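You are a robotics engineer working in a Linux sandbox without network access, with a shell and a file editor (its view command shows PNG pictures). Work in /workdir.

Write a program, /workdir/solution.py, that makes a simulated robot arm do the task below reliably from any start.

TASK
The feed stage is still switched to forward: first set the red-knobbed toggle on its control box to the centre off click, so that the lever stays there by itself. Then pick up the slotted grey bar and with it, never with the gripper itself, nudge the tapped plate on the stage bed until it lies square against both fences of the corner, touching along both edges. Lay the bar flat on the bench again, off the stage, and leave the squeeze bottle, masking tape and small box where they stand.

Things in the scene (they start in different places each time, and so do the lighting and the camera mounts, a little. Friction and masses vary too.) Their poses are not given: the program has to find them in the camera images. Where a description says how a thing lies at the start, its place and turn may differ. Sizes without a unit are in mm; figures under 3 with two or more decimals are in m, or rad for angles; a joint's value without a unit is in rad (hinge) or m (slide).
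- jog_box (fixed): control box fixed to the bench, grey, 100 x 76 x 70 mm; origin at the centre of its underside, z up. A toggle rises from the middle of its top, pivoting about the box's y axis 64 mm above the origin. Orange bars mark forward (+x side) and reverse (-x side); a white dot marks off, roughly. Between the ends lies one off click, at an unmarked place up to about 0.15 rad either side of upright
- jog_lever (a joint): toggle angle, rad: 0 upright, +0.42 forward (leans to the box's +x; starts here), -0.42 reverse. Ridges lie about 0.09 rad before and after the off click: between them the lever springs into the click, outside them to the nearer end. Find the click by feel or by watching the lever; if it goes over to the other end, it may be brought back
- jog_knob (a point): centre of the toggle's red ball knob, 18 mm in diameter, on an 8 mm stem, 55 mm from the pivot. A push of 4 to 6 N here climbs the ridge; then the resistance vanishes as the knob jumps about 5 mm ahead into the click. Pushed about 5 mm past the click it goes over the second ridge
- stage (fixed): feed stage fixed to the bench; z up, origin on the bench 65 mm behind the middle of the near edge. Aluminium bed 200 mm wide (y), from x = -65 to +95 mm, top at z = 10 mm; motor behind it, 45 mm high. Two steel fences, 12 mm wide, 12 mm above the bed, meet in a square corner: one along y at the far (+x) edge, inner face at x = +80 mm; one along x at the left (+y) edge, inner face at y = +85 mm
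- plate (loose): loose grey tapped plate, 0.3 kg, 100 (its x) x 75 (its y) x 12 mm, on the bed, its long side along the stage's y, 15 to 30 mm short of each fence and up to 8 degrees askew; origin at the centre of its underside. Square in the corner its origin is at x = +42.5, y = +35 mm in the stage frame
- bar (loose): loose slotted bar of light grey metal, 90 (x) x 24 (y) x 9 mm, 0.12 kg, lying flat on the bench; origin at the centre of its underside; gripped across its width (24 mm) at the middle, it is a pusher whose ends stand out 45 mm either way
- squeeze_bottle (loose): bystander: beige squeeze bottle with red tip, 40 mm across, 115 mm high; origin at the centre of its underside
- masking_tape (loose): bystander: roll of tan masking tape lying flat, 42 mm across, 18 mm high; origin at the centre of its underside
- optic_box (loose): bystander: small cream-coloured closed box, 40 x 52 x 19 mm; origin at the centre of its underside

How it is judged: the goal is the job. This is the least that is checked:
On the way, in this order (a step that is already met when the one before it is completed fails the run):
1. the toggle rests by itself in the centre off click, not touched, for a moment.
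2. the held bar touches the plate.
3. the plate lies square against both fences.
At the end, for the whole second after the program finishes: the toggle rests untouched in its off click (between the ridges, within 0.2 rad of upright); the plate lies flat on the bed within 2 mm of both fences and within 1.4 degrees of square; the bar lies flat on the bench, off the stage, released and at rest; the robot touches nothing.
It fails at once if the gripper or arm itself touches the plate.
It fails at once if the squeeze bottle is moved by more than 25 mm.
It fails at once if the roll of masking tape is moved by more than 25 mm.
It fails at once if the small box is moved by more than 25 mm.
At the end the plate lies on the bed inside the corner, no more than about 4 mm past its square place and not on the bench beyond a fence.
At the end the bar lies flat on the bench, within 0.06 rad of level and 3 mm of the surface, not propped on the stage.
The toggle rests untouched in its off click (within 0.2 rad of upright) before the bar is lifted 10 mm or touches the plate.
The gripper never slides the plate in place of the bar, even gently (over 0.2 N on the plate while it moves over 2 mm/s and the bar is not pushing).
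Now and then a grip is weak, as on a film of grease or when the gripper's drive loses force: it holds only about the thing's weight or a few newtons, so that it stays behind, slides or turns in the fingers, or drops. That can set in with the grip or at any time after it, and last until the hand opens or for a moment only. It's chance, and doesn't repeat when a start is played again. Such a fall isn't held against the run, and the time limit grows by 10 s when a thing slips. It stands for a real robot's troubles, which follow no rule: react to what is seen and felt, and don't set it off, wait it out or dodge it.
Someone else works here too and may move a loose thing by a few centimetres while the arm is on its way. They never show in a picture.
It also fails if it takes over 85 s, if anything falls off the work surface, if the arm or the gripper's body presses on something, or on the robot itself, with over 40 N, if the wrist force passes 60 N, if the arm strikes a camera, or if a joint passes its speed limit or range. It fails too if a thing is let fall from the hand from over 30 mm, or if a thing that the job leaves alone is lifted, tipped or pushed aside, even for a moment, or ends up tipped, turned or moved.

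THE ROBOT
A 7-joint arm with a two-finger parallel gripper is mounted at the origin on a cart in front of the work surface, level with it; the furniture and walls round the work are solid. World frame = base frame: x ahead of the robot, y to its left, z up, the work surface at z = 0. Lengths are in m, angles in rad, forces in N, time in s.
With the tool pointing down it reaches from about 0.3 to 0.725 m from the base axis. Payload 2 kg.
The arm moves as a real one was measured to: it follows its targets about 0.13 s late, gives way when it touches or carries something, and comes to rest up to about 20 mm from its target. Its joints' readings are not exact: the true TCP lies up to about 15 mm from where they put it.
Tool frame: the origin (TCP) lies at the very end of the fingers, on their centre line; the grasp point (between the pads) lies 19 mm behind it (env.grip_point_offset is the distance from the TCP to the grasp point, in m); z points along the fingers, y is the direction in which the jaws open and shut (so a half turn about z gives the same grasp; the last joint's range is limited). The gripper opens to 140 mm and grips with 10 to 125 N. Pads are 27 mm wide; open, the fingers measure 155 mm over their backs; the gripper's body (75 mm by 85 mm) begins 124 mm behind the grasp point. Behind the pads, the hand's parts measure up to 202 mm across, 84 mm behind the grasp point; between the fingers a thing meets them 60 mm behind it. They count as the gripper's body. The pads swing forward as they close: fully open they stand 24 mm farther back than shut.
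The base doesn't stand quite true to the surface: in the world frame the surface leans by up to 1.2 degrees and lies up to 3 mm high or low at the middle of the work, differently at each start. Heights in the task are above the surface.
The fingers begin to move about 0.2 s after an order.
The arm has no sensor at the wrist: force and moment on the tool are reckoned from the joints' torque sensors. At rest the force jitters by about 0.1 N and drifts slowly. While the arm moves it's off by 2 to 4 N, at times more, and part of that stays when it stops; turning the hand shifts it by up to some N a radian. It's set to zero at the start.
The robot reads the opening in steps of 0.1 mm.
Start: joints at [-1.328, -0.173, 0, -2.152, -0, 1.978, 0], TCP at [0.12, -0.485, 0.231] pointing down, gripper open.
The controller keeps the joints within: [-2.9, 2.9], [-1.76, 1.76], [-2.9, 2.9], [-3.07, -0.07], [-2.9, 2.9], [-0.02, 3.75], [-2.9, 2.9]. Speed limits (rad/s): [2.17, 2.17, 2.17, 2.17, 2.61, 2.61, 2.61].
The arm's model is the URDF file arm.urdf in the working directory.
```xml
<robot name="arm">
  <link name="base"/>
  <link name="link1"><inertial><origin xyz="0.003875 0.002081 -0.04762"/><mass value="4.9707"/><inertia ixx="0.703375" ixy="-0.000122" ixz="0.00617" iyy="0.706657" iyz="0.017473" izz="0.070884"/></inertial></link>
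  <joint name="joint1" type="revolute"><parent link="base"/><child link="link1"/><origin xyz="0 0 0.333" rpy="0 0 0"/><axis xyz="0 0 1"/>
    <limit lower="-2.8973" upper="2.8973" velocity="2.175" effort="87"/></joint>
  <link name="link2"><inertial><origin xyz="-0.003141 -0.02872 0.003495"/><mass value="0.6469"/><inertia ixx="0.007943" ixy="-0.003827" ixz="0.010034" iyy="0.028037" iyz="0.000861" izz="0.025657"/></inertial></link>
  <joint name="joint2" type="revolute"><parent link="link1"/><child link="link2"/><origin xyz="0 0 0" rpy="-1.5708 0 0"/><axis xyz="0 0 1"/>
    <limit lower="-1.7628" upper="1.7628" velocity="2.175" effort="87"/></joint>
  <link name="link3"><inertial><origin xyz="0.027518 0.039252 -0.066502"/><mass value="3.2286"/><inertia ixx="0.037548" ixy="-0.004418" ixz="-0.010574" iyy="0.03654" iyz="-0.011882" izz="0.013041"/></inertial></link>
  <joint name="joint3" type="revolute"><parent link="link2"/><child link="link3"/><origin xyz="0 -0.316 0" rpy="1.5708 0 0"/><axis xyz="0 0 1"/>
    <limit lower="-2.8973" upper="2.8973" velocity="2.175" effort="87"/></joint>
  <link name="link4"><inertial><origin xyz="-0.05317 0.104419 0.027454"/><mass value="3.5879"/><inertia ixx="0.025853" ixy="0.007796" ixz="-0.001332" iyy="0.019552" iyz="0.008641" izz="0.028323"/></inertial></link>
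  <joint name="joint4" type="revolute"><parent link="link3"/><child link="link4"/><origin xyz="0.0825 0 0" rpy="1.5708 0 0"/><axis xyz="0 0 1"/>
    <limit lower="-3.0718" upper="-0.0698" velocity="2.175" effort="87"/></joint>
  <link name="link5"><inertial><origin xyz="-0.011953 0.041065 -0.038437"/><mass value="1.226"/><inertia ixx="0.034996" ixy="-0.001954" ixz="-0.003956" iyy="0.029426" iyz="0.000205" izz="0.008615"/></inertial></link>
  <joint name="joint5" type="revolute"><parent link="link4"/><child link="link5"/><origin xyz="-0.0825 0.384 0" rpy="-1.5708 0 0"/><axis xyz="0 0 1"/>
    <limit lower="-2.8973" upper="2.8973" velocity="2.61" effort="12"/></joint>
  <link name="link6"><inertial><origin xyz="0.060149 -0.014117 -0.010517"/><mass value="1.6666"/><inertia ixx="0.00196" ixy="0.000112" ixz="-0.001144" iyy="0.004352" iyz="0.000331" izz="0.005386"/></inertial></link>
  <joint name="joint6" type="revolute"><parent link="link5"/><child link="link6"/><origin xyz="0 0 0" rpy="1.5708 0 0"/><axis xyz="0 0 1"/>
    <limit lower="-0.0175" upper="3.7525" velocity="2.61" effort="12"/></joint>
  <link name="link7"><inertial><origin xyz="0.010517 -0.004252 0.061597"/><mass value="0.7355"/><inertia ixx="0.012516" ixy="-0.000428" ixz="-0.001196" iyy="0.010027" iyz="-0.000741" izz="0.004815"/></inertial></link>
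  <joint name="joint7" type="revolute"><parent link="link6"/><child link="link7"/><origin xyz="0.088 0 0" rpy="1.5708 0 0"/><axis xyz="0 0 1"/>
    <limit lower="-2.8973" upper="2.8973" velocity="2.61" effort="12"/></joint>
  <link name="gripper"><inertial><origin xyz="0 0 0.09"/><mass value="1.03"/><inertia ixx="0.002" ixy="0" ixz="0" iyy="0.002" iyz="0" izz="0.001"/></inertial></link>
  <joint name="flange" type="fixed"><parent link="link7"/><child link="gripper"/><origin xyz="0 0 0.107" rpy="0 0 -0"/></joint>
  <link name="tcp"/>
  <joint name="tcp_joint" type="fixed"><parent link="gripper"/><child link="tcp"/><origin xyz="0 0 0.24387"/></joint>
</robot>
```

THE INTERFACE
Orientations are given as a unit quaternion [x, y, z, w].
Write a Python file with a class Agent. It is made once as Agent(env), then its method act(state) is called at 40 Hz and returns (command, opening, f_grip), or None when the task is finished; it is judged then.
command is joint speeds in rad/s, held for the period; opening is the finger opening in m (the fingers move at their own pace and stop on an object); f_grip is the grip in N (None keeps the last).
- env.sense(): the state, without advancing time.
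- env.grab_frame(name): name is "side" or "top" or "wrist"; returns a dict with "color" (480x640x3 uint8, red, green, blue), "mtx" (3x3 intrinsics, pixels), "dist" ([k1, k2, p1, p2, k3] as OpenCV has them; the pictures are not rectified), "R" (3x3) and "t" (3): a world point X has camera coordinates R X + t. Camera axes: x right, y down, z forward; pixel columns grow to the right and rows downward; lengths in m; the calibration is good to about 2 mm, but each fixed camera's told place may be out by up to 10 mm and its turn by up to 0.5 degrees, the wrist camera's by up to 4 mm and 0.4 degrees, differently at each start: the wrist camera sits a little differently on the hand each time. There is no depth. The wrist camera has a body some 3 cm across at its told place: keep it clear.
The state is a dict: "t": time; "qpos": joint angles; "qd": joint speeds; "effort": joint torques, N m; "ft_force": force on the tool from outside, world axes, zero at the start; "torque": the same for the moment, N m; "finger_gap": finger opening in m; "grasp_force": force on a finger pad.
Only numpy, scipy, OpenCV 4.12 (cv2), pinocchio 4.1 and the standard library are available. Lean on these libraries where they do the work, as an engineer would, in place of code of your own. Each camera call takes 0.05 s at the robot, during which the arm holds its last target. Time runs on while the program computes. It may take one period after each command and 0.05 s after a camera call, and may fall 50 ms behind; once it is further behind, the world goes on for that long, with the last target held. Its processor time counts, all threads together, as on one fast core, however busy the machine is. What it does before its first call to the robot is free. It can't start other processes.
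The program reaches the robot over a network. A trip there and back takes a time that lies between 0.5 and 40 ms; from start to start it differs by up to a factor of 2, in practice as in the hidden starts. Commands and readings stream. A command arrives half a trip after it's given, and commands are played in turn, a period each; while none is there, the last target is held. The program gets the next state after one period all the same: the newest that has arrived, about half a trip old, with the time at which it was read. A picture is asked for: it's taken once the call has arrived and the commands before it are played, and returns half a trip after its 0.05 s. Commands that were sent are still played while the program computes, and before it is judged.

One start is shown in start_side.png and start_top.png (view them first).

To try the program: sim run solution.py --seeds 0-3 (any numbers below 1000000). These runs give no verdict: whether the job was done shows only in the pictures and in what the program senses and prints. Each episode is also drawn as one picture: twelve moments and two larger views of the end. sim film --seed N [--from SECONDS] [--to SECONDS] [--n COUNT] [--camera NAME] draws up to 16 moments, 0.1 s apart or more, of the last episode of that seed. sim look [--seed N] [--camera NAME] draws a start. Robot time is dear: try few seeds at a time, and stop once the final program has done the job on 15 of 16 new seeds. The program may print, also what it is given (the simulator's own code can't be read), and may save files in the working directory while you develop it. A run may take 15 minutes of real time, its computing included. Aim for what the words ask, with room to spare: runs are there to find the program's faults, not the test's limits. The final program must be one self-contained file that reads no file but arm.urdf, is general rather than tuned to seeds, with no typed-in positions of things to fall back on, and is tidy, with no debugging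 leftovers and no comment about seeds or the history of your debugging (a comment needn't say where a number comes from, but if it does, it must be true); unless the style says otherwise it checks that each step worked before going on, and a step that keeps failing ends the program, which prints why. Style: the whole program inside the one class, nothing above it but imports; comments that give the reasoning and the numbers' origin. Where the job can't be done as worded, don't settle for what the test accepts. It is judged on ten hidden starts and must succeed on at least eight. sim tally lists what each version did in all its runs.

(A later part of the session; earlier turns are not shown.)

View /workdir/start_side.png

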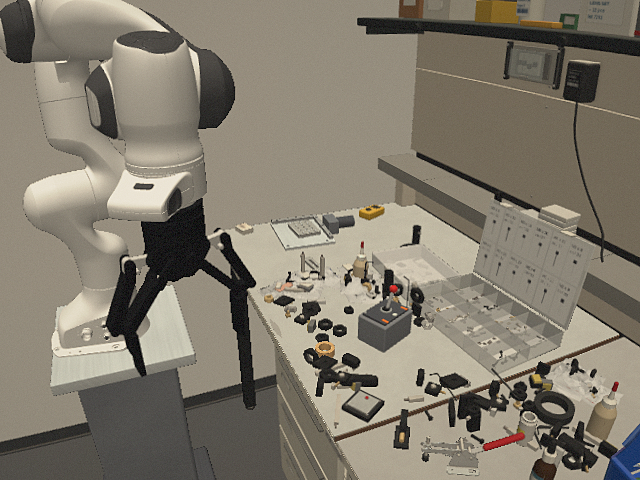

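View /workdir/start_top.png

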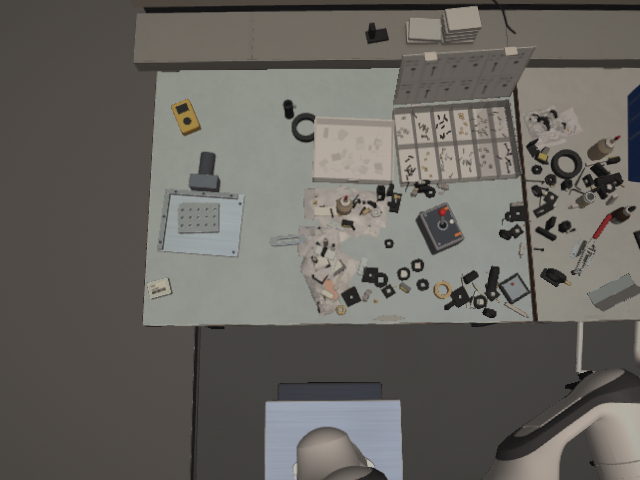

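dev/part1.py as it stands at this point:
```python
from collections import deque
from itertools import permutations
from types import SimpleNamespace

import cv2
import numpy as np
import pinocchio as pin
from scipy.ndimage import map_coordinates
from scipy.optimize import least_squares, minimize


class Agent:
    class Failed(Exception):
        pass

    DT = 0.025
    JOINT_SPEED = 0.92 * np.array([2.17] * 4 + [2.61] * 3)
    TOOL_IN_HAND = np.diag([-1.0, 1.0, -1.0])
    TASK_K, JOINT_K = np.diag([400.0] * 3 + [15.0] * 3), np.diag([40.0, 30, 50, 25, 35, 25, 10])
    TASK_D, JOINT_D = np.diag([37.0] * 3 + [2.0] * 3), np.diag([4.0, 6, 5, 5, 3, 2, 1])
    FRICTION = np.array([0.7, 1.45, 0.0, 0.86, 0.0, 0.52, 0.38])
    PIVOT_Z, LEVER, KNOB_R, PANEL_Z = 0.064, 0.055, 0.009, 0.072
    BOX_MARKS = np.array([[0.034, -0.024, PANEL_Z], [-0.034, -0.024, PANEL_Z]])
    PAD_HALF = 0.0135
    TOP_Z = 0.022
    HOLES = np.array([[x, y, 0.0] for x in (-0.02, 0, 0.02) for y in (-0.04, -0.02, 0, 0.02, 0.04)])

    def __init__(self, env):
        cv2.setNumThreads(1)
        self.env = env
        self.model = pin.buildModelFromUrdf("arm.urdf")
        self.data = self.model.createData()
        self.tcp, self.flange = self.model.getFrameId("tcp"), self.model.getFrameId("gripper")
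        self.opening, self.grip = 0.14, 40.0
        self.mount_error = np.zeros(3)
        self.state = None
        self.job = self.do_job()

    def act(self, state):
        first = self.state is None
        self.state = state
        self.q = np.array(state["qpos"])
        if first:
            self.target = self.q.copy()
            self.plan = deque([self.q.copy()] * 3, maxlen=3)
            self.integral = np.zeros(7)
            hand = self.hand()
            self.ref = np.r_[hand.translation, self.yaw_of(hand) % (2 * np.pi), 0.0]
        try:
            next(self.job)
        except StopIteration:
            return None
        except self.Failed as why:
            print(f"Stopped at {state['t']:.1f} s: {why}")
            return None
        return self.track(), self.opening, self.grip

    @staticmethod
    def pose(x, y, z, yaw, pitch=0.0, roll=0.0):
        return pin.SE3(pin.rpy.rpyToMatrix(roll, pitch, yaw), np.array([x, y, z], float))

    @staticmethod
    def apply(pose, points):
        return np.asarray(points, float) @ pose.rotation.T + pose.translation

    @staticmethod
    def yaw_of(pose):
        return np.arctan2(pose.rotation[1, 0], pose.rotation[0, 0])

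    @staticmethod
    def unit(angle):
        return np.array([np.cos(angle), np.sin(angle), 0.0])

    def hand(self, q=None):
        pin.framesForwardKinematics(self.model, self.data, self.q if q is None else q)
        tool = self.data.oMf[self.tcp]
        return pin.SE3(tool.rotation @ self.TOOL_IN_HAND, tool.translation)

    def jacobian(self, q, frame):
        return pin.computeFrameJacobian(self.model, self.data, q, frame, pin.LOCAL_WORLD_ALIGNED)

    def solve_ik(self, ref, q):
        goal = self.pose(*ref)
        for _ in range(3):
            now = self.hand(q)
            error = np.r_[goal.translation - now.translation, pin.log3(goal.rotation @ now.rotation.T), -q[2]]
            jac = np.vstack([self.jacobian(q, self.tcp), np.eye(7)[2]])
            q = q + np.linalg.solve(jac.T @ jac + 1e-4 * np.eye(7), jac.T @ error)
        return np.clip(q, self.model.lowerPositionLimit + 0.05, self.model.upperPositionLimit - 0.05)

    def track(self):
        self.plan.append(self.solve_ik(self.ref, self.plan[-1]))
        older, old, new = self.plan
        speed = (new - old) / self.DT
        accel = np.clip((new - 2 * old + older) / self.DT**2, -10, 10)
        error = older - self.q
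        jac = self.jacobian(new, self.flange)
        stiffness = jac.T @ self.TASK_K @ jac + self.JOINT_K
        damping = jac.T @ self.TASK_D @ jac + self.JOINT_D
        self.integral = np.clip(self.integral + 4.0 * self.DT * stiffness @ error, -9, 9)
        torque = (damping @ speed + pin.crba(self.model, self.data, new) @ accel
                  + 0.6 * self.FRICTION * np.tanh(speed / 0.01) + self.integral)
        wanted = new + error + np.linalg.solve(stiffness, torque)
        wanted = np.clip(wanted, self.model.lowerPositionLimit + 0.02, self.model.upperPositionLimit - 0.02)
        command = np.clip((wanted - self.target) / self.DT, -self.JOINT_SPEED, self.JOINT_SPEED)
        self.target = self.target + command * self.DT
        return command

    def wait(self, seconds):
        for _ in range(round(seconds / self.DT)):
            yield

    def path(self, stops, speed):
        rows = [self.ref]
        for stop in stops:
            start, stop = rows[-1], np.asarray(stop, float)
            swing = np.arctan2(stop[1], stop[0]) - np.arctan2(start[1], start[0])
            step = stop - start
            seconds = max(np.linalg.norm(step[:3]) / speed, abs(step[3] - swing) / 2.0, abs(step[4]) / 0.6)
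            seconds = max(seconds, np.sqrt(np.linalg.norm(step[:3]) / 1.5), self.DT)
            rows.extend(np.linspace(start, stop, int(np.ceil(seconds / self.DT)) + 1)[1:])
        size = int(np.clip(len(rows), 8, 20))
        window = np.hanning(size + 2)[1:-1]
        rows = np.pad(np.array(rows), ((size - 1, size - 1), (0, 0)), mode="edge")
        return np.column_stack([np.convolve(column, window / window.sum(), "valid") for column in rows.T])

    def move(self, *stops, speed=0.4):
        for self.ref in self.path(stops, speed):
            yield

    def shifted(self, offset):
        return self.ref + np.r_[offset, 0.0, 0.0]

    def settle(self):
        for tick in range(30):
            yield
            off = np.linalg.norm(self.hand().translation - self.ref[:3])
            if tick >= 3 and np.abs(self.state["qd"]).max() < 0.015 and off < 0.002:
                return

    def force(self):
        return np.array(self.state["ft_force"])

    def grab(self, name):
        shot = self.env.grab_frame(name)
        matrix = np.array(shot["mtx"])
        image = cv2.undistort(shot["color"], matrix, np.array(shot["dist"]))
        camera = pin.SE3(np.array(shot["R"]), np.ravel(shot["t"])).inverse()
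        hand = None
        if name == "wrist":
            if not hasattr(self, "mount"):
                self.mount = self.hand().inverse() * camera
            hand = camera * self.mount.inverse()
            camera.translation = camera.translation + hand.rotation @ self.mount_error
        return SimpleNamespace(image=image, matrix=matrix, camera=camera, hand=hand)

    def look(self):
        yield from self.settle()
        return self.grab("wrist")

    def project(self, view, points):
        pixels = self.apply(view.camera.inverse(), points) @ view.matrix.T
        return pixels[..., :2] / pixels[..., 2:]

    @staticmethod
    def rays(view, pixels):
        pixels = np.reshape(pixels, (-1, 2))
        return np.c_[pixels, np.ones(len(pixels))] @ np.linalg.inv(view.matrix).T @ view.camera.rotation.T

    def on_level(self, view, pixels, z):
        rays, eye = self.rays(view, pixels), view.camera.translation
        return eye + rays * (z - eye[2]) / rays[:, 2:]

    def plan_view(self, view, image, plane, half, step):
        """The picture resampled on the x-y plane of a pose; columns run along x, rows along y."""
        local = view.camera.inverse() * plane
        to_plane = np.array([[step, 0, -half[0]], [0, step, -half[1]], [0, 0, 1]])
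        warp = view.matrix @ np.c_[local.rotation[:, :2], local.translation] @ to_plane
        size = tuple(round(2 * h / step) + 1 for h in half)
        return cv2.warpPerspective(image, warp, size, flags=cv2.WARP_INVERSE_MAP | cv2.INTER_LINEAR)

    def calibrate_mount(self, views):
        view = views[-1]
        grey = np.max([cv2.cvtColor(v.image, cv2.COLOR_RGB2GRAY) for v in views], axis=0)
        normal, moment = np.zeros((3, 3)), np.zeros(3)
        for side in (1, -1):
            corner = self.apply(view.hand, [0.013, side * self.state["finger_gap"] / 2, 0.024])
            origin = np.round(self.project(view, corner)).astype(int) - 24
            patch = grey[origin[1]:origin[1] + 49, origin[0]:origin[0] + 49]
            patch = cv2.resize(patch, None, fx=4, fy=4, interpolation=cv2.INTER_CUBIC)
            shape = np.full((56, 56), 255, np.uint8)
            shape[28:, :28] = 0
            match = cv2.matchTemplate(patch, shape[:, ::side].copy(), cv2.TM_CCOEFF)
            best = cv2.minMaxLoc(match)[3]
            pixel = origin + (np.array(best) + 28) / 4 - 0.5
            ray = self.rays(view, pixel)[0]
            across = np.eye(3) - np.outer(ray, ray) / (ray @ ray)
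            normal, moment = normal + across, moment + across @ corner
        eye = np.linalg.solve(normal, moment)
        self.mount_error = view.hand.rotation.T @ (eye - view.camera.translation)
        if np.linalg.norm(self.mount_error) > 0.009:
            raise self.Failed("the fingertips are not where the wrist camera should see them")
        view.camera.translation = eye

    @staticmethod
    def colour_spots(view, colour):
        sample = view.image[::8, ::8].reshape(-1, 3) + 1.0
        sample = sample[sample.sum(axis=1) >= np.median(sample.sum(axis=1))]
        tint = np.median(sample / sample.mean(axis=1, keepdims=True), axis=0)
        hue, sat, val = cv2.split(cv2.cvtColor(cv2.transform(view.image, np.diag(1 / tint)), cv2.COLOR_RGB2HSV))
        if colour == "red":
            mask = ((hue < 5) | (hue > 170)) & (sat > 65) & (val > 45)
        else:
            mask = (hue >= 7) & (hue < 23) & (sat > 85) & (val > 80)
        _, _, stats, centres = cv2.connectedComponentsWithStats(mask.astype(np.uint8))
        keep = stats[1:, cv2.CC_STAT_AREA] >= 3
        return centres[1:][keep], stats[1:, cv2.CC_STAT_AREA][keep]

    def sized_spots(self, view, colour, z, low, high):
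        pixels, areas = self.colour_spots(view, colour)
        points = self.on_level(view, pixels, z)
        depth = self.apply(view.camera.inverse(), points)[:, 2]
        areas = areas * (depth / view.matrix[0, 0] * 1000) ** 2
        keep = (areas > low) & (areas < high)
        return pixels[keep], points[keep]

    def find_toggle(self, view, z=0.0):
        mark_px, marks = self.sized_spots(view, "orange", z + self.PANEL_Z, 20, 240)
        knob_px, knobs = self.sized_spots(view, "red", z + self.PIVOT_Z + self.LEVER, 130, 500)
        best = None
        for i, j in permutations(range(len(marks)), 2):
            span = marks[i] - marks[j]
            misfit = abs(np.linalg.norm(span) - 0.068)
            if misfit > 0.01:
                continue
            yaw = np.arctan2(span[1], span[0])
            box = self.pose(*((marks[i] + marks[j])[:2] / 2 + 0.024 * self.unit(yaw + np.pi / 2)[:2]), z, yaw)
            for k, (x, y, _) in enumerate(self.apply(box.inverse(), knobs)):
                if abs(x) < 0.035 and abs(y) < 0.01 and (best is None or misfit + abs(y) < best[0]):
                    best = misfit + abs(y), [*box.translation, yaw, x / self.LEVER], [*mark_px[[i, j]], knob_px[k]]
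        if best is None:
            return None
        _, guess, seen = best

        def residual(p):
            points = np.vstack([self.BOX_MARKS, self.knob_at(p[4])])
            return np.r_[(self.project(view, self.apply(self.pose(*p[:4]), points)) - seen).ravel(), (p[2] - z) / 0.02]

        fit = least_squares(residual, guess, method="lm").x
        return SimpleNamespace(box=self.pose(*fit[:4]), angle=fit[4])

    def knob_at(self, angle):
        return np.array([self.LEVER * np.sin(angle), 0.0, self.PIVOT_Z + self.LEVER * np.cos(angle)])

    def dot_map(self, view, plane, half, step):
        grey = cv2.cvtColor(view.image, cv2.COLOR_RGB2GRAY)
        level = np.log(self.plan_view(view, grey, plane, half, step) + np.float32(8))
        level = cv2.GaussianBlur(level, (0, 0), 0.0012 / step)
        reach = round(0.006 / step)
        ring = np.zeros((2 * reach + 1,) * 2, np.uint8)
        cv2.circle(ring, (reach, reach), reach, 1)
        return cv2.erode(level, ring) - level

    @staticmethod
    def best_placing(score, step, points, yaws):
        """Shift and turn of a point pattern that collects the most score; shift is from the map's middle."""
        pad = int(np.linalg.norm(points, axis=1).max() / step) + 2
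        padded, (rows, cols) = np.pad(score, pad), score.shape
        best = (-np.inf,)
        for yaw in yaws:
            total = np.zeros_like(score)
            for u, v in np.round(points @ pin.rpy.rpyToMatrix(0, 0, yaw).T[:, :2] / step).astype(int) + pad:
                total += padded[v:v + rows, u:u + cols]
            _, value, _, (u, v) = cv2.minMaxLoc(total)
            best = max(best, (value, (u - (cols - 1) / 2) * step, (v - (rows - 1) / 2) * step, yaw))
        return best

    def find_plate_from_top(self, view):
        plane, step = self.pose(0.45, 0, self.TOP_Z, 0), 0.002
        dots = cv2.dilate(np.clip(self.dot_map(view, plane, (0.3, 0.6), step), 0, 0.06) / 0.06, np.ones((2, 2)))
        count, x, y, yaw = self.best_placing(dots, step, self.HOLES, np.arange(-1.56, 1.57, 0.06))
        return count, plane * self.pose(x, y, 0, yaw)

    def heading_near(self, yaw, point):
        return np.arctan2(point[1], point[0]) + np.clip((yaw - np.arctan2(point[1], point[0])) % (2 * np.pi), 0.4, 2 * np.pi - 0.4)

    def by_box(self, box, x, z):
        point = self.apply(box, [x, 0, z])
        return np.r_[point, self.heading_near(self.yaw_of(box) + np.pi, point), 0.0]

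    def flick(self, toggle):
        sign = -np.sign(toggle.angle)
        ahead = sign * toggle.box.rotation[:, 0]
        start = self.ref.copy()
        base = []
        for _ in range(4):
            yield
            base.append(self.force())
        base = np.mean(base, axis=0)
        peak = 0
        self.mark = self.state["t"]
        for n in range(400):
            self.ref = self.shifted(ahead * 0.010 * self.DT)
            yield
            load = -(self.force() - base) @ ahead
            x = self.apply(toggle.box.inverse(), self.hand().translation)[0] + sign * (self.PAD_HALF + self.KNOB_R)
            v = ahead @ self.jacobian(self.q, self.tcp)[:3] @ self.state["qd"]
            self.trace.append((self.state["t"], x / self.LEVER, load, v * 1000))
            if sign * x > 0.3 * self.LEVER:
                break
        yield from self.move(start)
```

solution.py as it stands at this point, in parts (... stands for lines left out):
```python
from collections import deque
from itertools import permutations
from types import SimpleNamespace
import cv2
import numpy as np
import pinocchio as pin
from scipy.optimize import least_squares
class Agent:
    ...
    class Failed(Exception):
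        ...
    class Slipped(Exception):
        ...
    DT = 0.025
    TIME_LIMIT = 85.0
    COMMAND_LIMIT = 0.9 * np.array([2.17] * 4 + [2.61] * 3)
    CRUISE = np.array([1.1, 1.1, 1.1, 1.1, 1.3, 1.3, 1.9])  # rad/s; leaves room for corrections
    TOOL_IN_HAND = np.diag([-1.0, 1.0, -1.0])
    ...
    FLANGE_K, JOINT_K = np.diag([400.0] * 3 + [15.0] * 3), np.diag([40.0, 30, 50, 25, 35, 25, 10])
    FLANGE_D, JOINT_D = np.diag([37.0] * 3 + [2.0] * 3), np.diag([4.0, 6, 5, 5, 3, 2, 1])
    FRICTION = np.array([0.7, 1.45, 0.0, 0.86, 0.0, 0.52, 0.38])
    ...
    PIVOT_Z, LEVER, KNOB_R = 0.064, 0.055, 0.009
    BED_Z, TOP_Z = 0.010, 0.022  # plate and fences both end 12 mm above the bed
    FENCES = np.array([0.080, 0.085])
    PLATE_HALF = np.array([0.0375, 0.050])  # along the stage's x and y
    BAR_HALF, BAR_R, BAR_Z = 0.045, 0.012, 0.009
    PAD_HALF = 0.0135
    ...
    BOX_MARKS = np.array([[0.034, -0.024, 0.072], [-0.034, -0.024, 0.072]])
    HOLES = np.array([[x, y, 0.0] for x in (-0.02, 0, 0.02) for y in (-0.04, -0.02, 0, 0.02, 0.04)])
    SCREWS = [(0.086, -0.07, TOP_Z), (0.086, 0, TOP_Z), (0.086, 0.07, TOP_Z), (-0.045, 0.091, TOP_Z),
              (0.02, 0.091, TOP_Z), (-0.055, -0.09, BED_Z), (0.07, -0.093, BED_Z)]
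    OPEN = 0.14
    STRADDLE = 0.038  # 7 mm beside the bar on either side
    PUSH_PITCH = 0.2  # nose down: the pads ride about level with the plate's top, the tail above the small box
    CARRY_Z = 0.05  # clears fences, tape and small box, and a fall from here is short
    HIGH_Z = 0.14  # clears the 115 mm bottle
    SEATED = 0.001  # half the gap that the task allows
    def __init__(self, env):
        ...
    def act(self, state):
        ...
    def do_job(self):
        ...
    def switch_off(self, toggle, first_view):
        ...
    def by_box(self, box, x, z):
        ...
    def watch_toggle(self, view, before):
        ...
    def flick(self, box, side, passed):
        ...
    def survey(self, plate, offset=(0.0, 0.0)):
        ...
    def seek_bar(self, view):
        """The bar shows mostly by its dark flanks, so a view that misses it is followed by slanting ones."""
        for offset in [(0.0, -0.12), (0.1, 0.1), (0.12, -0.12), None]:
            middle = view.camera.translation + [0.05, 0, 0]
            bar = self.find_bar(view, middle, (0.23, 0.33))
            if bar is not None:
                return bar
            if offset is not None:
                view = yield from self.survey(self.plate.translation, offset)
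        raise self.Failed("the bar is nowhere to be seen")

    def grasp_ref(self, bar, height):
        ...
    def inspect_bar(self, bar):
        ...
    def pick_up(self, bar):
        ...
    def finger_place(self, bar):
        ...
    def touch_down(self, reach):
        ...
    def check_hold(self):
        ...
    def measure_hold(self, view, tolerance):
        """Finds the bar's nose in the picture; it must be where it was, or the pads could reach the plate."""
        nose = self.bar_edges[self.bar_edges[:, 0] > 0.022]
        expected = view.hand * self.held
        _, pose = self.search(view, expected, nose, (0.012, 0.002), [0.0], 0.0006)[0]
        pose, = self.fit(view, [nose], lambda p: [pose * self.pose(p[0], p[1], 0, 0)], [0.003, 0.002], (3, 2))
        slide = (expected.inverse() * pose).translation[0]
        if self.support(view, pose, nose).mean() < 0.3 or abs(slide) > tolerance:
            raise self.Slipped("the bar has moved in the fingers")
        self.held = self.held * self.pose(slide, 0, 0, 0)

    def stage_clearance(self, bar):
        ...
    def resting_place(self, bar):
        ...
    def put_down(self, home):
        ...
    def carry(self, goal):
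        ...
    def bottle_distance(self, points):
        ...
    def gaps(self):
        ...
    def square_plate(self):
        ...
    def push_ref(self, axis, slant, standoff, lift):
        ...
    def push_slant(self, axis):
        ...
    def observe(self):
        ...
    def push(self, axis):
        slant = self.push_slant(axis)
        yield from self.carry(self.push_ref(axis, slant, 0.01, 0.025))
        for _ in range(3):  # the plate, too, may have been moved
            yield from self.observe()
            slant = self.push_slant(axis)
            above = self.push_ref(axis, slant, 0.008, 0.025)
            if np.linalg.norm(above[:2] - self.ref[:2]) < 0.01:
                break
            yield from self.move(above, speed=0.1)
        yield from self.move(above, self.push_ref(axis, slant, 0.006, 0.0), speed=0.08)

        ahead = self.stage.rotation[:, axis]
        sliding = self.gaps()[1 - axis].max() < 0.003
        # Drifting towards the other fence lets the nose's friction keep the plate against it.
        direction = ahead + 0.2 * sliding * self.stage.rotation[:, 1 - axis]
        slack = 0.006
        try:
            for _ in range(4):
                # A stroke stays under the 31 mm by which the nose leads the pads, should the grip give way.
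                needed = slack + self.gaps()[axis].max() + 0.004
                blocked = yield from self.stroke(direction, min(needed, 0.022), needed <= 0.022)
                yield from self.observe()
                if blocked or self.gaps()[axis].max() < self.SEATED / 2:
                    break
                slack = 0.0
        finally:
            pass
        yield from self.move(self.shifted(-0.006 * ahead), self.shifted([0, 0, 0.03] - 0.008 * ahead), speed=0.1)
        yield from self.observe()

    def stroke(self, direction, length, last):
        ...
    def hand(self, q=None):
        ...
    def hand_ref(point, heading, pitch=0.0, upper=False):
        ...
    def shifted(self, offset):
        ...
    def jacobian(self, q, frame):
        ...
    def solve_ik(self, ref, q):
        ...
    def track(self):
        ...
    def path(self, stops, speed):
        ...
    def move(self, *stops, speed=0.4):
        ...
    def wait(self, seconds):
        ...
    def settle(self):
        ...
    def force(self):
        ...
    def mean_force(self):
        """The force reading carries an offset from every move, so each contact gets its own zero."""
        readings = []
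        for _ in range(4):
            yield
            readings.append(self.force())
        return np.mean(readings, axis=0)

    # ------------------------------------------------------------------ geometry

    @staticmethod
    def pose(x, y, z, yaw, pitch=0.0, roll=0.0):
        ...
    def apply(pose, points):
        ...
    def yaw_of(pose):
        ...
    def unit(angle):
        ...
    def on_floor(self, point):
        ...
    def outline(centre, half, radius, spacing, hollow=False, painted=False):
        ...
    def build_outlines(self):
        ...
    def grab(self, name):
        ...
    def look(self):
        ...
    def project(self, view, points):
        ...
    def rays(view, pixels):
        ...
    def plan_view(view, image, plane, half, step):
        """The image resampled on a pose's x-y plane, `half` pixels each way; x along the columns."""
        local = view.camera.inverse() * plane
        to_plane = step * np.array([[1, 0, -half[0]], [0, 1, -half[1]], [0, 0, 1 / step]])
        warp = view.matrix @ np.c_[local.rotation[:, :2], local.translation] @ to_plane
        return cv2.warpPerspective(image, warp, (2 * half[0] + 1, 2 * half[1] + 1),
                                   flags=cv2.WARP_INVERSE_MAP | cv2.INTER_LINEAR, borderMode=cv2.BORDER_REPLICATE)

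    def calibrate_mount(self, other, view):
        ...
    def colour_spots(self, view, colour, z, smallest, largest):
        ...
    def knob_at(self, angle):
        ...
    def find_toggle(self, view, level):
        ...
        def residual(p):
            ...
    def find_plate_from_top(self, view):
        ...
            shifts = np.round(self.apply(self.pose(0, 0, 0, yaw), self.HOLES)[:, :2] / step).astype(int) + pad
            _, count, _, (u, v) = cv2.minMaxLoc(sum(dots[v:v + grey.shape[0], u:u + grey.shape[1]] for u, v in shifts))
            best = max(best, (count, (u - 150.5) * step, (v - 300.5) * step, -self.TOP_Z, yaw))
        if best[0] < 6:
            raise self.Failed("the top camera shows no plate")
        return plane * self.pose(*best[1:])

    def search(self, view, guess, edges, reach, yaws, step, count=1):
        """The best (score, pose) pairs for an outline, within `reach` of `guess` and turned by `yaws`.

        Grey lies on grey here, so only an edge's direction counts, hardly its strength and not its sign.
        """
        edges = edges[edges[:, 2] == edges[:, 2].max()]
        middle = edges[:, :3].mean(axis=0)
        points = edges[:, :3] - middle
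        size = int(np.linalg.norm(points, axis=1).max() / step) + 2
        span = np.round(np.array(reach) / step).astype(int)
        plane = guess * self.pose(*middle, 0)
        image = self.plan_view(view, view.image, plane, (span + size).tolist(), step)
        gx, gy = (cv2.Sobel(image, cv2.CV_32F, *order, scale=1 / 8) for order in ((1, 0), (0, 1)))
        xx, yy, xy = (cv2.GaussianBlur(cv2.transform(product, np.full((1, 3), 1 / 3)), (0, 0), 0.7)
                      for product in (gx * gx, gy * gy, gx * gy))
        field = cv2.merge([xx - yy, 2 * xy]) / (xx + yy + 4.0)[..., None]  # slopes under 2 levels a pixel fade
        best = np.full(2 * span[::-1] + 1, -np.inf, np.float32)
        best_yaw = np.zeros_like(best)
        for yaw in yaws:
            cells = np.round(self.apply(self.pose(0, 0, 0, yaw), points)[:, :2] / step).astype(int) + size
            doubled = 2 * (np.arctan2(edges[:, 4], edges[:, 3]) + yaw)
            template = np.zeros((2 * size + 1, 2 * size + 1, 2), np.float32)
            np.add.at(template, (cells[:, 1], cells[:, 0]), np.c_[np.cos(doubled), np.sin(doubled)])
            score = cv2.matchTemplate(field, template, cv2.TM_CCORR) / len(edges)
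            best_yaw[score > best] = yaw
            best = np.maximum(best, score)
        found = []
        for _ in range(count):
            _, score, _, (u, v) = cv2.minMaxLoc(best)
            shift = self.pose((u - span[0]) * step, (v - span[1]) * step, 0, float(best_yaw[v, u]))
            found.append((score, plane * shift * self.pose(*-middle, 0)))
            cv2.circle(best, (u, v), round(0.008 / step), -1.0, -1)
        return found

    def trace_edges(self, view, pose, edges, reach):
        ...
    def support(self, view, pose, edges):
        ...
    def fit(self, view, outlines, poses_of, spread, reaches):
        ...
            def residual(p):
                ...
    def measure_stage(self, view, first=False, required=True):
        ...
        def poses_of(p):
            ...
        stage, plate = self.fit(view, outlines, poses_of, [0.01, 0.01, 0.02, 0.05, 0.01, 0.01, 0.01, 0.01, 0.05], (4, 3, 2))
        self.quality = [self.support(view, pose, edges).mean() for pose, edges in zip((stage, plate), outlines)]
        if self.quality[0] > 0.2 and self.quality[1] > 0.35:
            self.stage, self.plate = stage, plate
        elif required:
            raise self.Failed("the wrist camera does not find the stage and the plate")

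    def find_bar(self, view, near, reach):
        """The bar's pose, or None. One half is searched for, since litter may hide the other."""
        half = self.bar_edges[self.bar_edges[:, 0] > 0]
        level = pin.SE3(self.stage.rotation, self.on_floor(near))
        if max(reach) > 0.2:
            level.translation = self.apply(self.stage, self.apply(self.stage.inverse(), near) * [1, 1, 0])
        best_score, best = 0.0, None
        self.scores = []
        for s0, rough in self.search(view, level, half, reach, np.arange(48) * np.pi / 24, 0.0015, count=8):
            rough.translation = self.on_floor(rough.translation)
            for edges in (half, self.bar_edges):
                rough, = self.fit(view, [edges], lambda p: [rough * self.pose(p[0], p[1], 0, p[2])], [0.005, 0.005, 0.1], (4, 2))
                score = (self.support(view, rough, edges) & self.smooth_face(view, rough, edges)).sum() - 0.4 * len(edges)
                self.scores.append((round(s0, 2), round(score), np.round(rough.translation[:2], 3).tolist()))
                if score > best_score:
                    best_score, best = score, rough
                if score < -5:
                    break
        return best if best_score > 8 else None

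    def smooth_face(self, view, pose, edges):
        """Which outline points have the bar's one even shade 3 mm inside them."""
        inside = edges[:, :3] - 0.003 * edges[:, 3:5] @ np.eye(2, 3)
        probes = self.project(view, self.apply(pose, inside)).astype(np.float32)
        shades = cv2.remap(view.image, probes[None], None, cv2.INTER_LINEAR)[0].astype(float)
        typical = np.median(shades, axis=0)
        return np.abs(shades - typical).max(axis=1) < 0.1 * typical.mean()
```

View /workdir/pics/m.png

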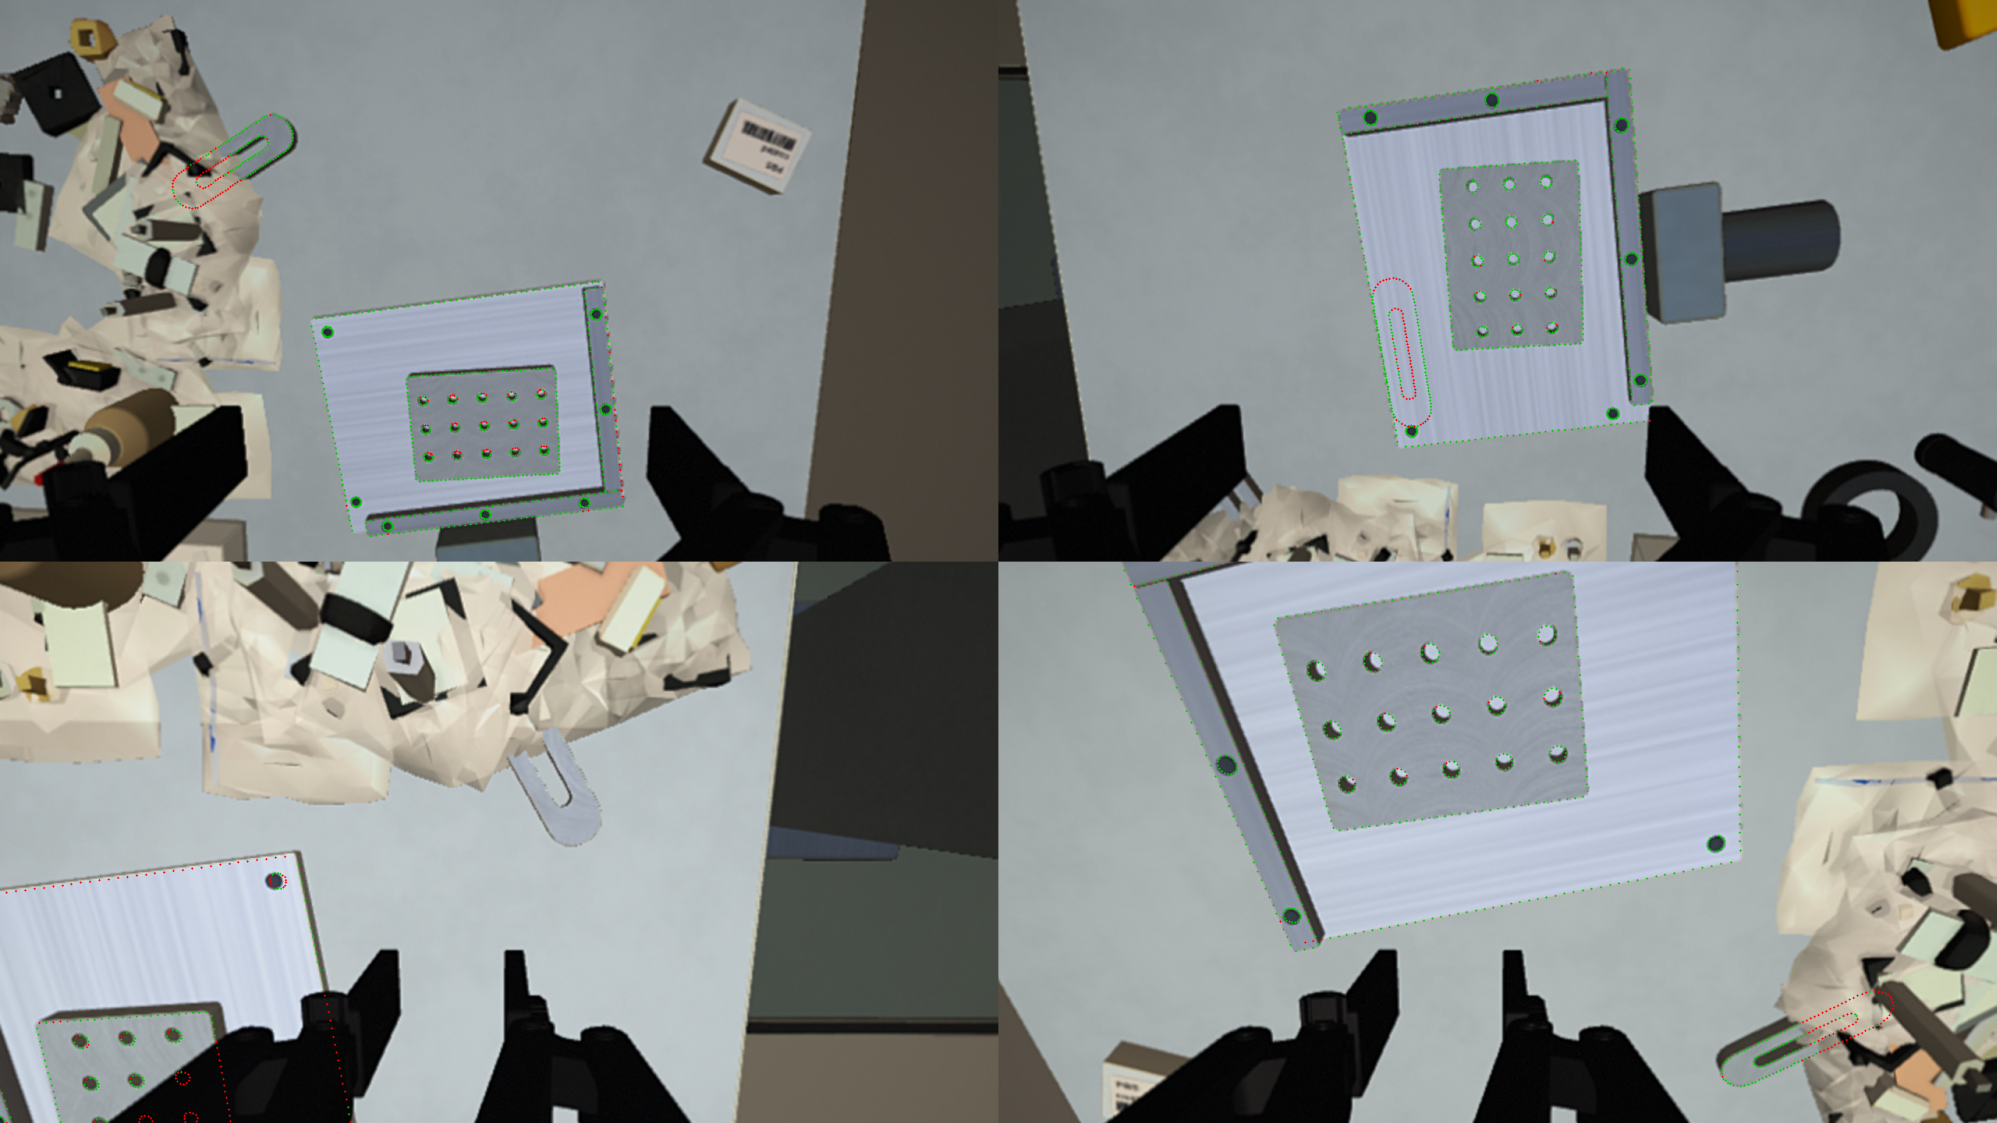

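```bash
cd /workdir; python - <<'E'
s=open('solution.py').read()
s=s.replace('''flags=cv2.WARP_INVERSE_MAP | cv2.INTER_LINEAR, borderMode=cv2.BORDER_REPLICATE)''','''flags=cv2.WARP_INVERSE_MAP | cv2.INTER_LINEAR)''')
s=s.replace('''    def search(self, view, guess, edges, reach, yaws, step, count=1):''','''    def search(self, view, guess, edges, reach, yaws, step, count=1, blank=0.0):''')
s=s.replace('''        Grey lies on grey here, so only an edge's direction counts, hardly its strength and not its sign.
''','''        Grey lies on grey here, so only an edge's direction counts, hardly its strength and not its sign.
        Edges `blank` inside the outline count against it, which rules out brushed metal and litter.
''')
s=s.replace('''        points = edges[:, :3] - middle
        size''','''        points, normals, weights = edges[:, :3] - middle, edges[:, 3:5], np.ones(len(edges))
        if blank:
            points = np.vstack([points, points - blank * normals @ np.eye(2, 3)])
            normals, weights = np.vstack([normals, normals]), np.r_[weights, -0.7 * weights]
        size''')
s=s.replace('''np.arctan2(edges[:, 4], edges[:, 3]) + yaw)''','''np.arctan2(normals[:, 1], normals[:, 0]) + yaw)''')
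s=s.replace('''np.c_[np.cos(doubled), np.sin(doubled)])''','''weights[:, None] * np.c_[np.cos(doubled), np.sin(doubled)])''')
i=s.index('    def find_bar(')
s=s[:i]+'''    def find_bar(self, view, near, reach):
        """The bar's pose, or None. One half is searched for, since litter may hide the other."""
        half = self.bar_edges[self.bar_edges[:, 0] > 0]
        bench = pin.SE3(self.stage.rotation, self.apply(self.stage, self.apply(self.stage.inverse(), near) * [1, 1, 0]))
        best_score, best = 0.3, None
        self.scores = []
        for s0, pose in self.search(view, bench, half, reach, np.arange(40) * np.pi / 20, 0.0016, count=8, blank=0.004):
            sight = pose.translation - view.camera.translation
            pose.translation = pose.translation + sight * (self.on_floor(pose.translation) - pose.translation)[2] / sight[2]
            for edges in (half, self.bar_edges):
                pose, = self.fit(view, [edges], lambda p: [pose * self.pose(p[0], p[1], 0, p[2])], [0.005, 0.005, 0.1], (4, 2))
                score = self.bar_likeness(view, pose, edges) * len(edges) / len(half)
                self.scores.append((round(s0, 2), round(float(score), 2), np.round(pose.translation[:2], 3).tolist()))
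                if score > best_score:
                    best_score, best = score, pose
                if score < 0.1:
                    break
            if best_score > 0.9:  # more than any half can score: the whole bar is in sight
                break
        return best

    def bar_likeness(self, view, pose, edges):
        """Share of the outline that has an edge with the bar's one even shade inside it, less chance's share.

        Sides and rounded ends are judged apart, as straight edges alone are common.
        """
        inside = edges[:, :3] - 0.003 * edges[:, 3:5] @ np.eye(2, 3)
        probes = self.project(view, self.apply(pose, inside)).astype(np.float32)
        shades = cv2.remap(view.image, probes[None], None, cv2.INTER_LINEAR)[0].astype(float)
        typical = np.median(shades, axis=0)
        good = self.support(view, pose, edges) & (np.abs(shades - typical).max(axis=1) < 0.1 * typical.mean())
        ends, slot = np.abs(edges[:, 3]) > 0.3, np.abs(edges[:, :2] / [0.028, 0.005]).max(axis=1) < 1
        shares = [good[part].mean() for part in (ends, slot, ~ends & ~slot)]
        return (np.mean(shares) + min(shares)) / 2 - 0.25
'''
s=s.replace("(0.23, 0.33))","(0.2, 0.3))").replace("view.camera.translation + [0.05, 0, 0]","view.camera.translation + [0.04, 0, 0]")
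s=s.replace('''        try:
            for _ in range(4):
                # A stroke stays under the 31 mm by which the nose leads the pads, should the grip give way.
                needed = slack + self.gaps()[axis].max() + 0.004
                blocked = yield from self.stroke(direction, min(needed, 0.022), needed <= 0.022)
                yield from self.observe()
                if blocked or self.gaps()[axis].max() < self.SEATED / 2:
                    break
                slack = 0.0
        finally:
            pass
''','''        for _ in range(4):
            # A stroke stays under the 31 mm by which the nose leads the pads, should the grip give way.
            needed = slack + self.gaps()[axis].max() + 0.004
            last = needed <= 0.022
            blocked = yield from self.stroke(direction, needed if last else min(0.022, needed - 0.012), last)
            if blocked:
                break
            yield from self.observe()
            slack = 0.0
''')
open('solution.py','w').write(s)
E
python dev/vis.py
cat > dev/dbg.py <<'E'

import pickle,os,time,copy
Base=Agent
class Agent(Base):
    def __init__(s,env):
        s.log=[]; s.frames=[]; s.trace=[]; s.calls=[]; s.tag='x'; np.set_printoptions(precision=1,suppress=True,linewidth=150); super().__init__(env)
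    def p(s,*a): print('%.1f'%s.state['t'],*a)
    def act(s,st):
        try: r=super().act(st)
        except Exception:
            import traceback; print(traceback.format_exc()); r=None
        s.log.append(dict(st,qt=s.target.copy(),ref=s.ref.copy(),p=s.hand().translation.copy()))
        if r is None or st['t']>84.5 and not hasattr(s,'dumped'):
            s.dumped=1
            for v in s.frames: v.slopes=None
            pickle.dump((s.log,s.frames,s.trace,s.calls),open(f'dev/data/r_{s.tag}.pkl','wb'))
        return r
    def grab(s,n):
        v=super().grab(n); s.frames.append(v); v.t=s.state['t']; v.n=len(s.frames)-1; return v
    def find_plate_from_top(s,v):
        r=super().find_plate_from_top(v); s.tag='%d_%d'%tuple(r.translation[:2]*1000); print('tag',s.tag); return r
    def calibrate_mount(s,*a):
        super().calibrate_mount(*a); s.p('mount',s.mount_error*1e3)
    def watch_toggle(s,v,b):
        r=super().watch_toggle(v,b); s.p('toggle',r.box.translation*1e3,'%.3f'%r.angle); return r
    def flick(s,box,side,passed):
        g=super().flick(box,side,passed); f0=s.force(); xs=[]
        while True:
            try: next(g)
            except StopIteration as e: s.p('flick',e.value,'farthest %.3f'%(side*min(side*np.array(xs)))); return e.value
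            ahead=-side*box.rotation[:,0]; x=(s.apply(box.inverse(),s.hand().translation)[0]-side*.0225)/.055; xs.append(x)
            s.trace.append((s.state['t'],x,(f0-s.force())@ahead,1e3*ahead@s.jacobian(s.q,s.tcp)[:3]@s.state['qd'])); yield
    def measure_stage(s,v,*a,**k):
        c=['stage',v.n,s.stage.copy(),s.plate.copy(),a,k]; s.calls.append(c)
        try: return super().measure_stage(v,*a,**k)
        finally: c+=[s.stage.copy(),s.plate.copy()]; s.p('stage',v.n,s.stage.translation*1e3,'gaps',s.gaps().ravel()*1e3,'q',np.array(s.quality)*100)
    def find_bar(s,v,near,reach):
        r=super().find_bar(v,near,reach); s.calls.append(['bar',v.n,s.stage.copy(),s.plate.copy(),near.copy(),reach,r])
        s.p('bar',v.n,r and (r.translation*1e3,round(float(s.yaw_of(r)),2)),sorted([x[1] for x in s.scores])[::-1][:4]); return r
    def measure_hold(s,v,*a):
        c=['hold',v.n,s.held.copy(),a]; s.calls.append(c)
        try: return super().measure_hold(v,*a)
        finally: c.append(s.held); s.p('   hold',v.n,s.held.translation*1e3,getattr(s,'hq',None),'gap %.1f F %.0f'%(s.state['finger_gap']*1e3,s.state['grasp_force']))
    def touch_down(s,*a):
        r=yield from super().touch_down(*a); s.p('touch %.1f expected %.1f'%(r*1e3,s.on_floor(s.ref[:3])[2]*1e3)); return r
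    def stroke(s,d,l,last):
        p=s.hand().translation.copy(); r=yield from super().stroke(d,l,last); s.p('stroke %.1f went %.1f'%(l*1e3,(s.hand().translation-p)@d*1e3),last,r,'tip z %.1f'%(1e3*s.apply(s.stage.inverse()*s.hand()*s.held,[.045,0,0])[2]-10)); return r
    def push_slant(s,ax):
        r=super().push_slant(ax)
        if r: s.p('slant',r)
        return r
E
sed -i 's/        if self.support(view, pose, nose).mean() < 0.3 or abs(slide) > tolerance:/        self.hq = (round(float(self.support(view, pose, nose).mean()), 2), round(float(slide) * 1e3, 1))\n&/' solution.py
cat > dev/go.sh <<'E'
cd /workdir; cat solution.py dev/dbg.py > dev/run.py; sim run dev/run.py --seeds $1
E
bash dev/go.sh 2
```

```text
5 0.172 [ 0.5914  0.2161  0.0061  0.0024 -0.0182  0.1304] [ 0.0212  0.0078 -0.0666] [0.94 0.83]
    0.486 None [(0.53, -0.1, [0.646, 0.295]), (0.66, -0.11, [0.693, 0.219]), (0.59, -0.15, [0.696, 0.203]), (0.58, -0.16, [0.694, 0.217])]
6 0.078 [ 0.5924  0.2148  0.0075  0.0191 -0.0383  0.1309] [ 0.0211  0.0082 -0.0671] [0.99 0.96]
    0.118 None [(0.51, 0.09, [0.467, 0.043]), (0.45, 0.0, [0.528, 0.054]), (0.47, -0.04, [0.379, -0.008]), (0.46, -0.11, [0.438, 0.065])]
7 0.075 [ 0.5921  0.2156  0.0076  0.0186 -0.0371  0.1321] [ 0.0209  0.0081 -0.0654] [0.57 0.91]
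    0.128 (array([ 0.4372,  0.0622, -0.0013]), np.float64(2.0977401994298606)) [(0.42, 0.68, [0.437, 0.062]), (0.42, 0.51, [0.437, 0.062]), (0.49, 0.01, [0.465, 0.042]), (0.44, -0.1, [0.377, -0.009])]
8 0.073 [ 0.5937  0.2126  0.0076 -0.0007 -0.0356  0.1312] [ 0.0216  0.0084 -0.0661] [0.49 0.55]
    0.125 None [(0.45, 0.14, [0.563, -0.032]), (0.48, -0.09, [0.472, -0.006]), (0.42, -0.1, [0.539, 0.023]), (0.45, -0.12, [0.563, -0.032])]
9 0.075 [ 0.5913  0.2143  0.0055 -0.0052 -0.0281  0.1295] [ 0.0218  0.0083 -0.066 ] [0.67 0.95]
    0.124 (array([0.4373, 0.0625, 0.0013]), np.float64(2.1069864543514045)) [(0.4, 0.59, [0.437, 0.062]), (0.4, 0.38, [0.437, 0.063]), (0.43, -0.01, [0.455, 0.056]), (0.39, -0.09, [0.554, 0.03])]
10 0.07 [ 0.5913  0.2143  0.0055 -0.0052 -0.0281  0.1295] [ 0.0218  0.0083 -0.066 ] [0.13 0.41]
    0.132 None [(0.43, 0.07, [0.399, 0.019]), (0.4, -0.02, [0.454, 0.056]), (0.42, -0.16, [0.525, 0.04]), (0.41, -0.16, [0.477, 0.006])]
11 0.075 [ 0.5901  0.2135  0.0067  0.0054 -0.036   0.1266] [ 0.0213  0.0087 -0.0659] [0.54 0.95]
    0.121 None [(0.43, -0.08, [0.522, 0.038]), (0.47, -0.13, [0.381, 0.18]), (0.51, -0.15, [0.368, 0.18]), (0.43, -0.19, [0.463, -0.002])]
seed 2: ran (48.58 s, 1.16 s of it while the program computed)
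  peaks (forces smoothed over 0.04 s; joint_speed as a share of its limit): {'wrist_N': 9.26, 'joint_speed': 0.76}; upsets: ['bar was moved 19 mm at 12.4 s']
  printed:
    tag 647_297
    2.4 mount [3.2 1.3 0.7]
    2.4 toggle [ 573.  -231.2   -1.4] 0.403
    3.8 toggle [ 572.3 -231.6   -0.3] 0.408
    7.1 flick 0.01948532038713672 farthest 0.075
    8.3 toggle [ 572.2 -231.8   -2.1] 0.034
    10.9 stage 5 [618.2 287.4   8.8] gaps [27.3 15.  24.6 15.4] q [96.6 98.6]
    10.9 bar 5 (array([395.5, 234.4,   1.6]), -0.85) [1.33, 0.73, -0.21, -0.23]
    13.2 bar 6 (array([410.4, 224.6,   1.7]), 2.29) [0.96, 0.79, 0.6, 0.51]
    15.2 bar 7 (array([410.6, 224.2,   1.7]), -0.85) [0.99, 0.45]
    16.2 touch 6.8 expected 1.7
    17.1 s: the bar is not between the fingers.
    18.9 bar 8 (array([410.9, 224.7,   1.7]), -0.85) [1.11, 0.46]
    21.0 bar 9 (array([411.4, 224.8,   1.7]), 2.29) [0.77, 0.74, 0.55, 0.47]
    22.2 touch 6.8 expected 1.7
    23.0 s: the bar is not between the fingers.
    24.9 bar 10 (array([411.4, 225.2,   1.7]), -0.85) [1.07, 0.45]
    27.0 bar 11 (array([411.9, 225.1,   1.7]), -0.86) [1.14, 0.63, -0.16]
    28.1 touch 6.8 expected 1.7
    28.9 s: the bar is not between the fingers.
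    30.8 bar 12 (array([412. , 225.5,   1.7]), -0.85) [1.05, 0.42]
    32.7 bar 13 (array([412.4, 225.7,   1.8]), -0.84) [1.0, 0.56, -0.17]
    33.8 touch 6.8 expected 1.8
    34.6 s: the bar is not between the fingers.
    36.5 bar 14 (array([412.7, 225.9,   1.8]), -0.86) [1.35, 0.58]
    38.4 bar 15 (array([413.1, 226.3,   1.8]), 2.3) [0.81, 0.79, 0.56, 0.46]
    39.5 touch 6.8 expected 1.8
    40.4 s: the bar is not between the fingers.
    42.6 bar 16 (array([413.4, 226.5,   1.8]), -0.87) [1.28, 0.63]
    44.5 bar 17 (array([413.7, 226.6,   1.8]), 2.3) [0.96, 0.87, 0.55, 0.39]
    45.6 touch 6.8 expected 1.8
    46.5 s: the bar is not between the fingers.
    Stopped at 47.3 s: the bar could not be held long enough to finish.
seed 2 drawn, picture: /workdir/pics/film_4_2.png
1 run
```

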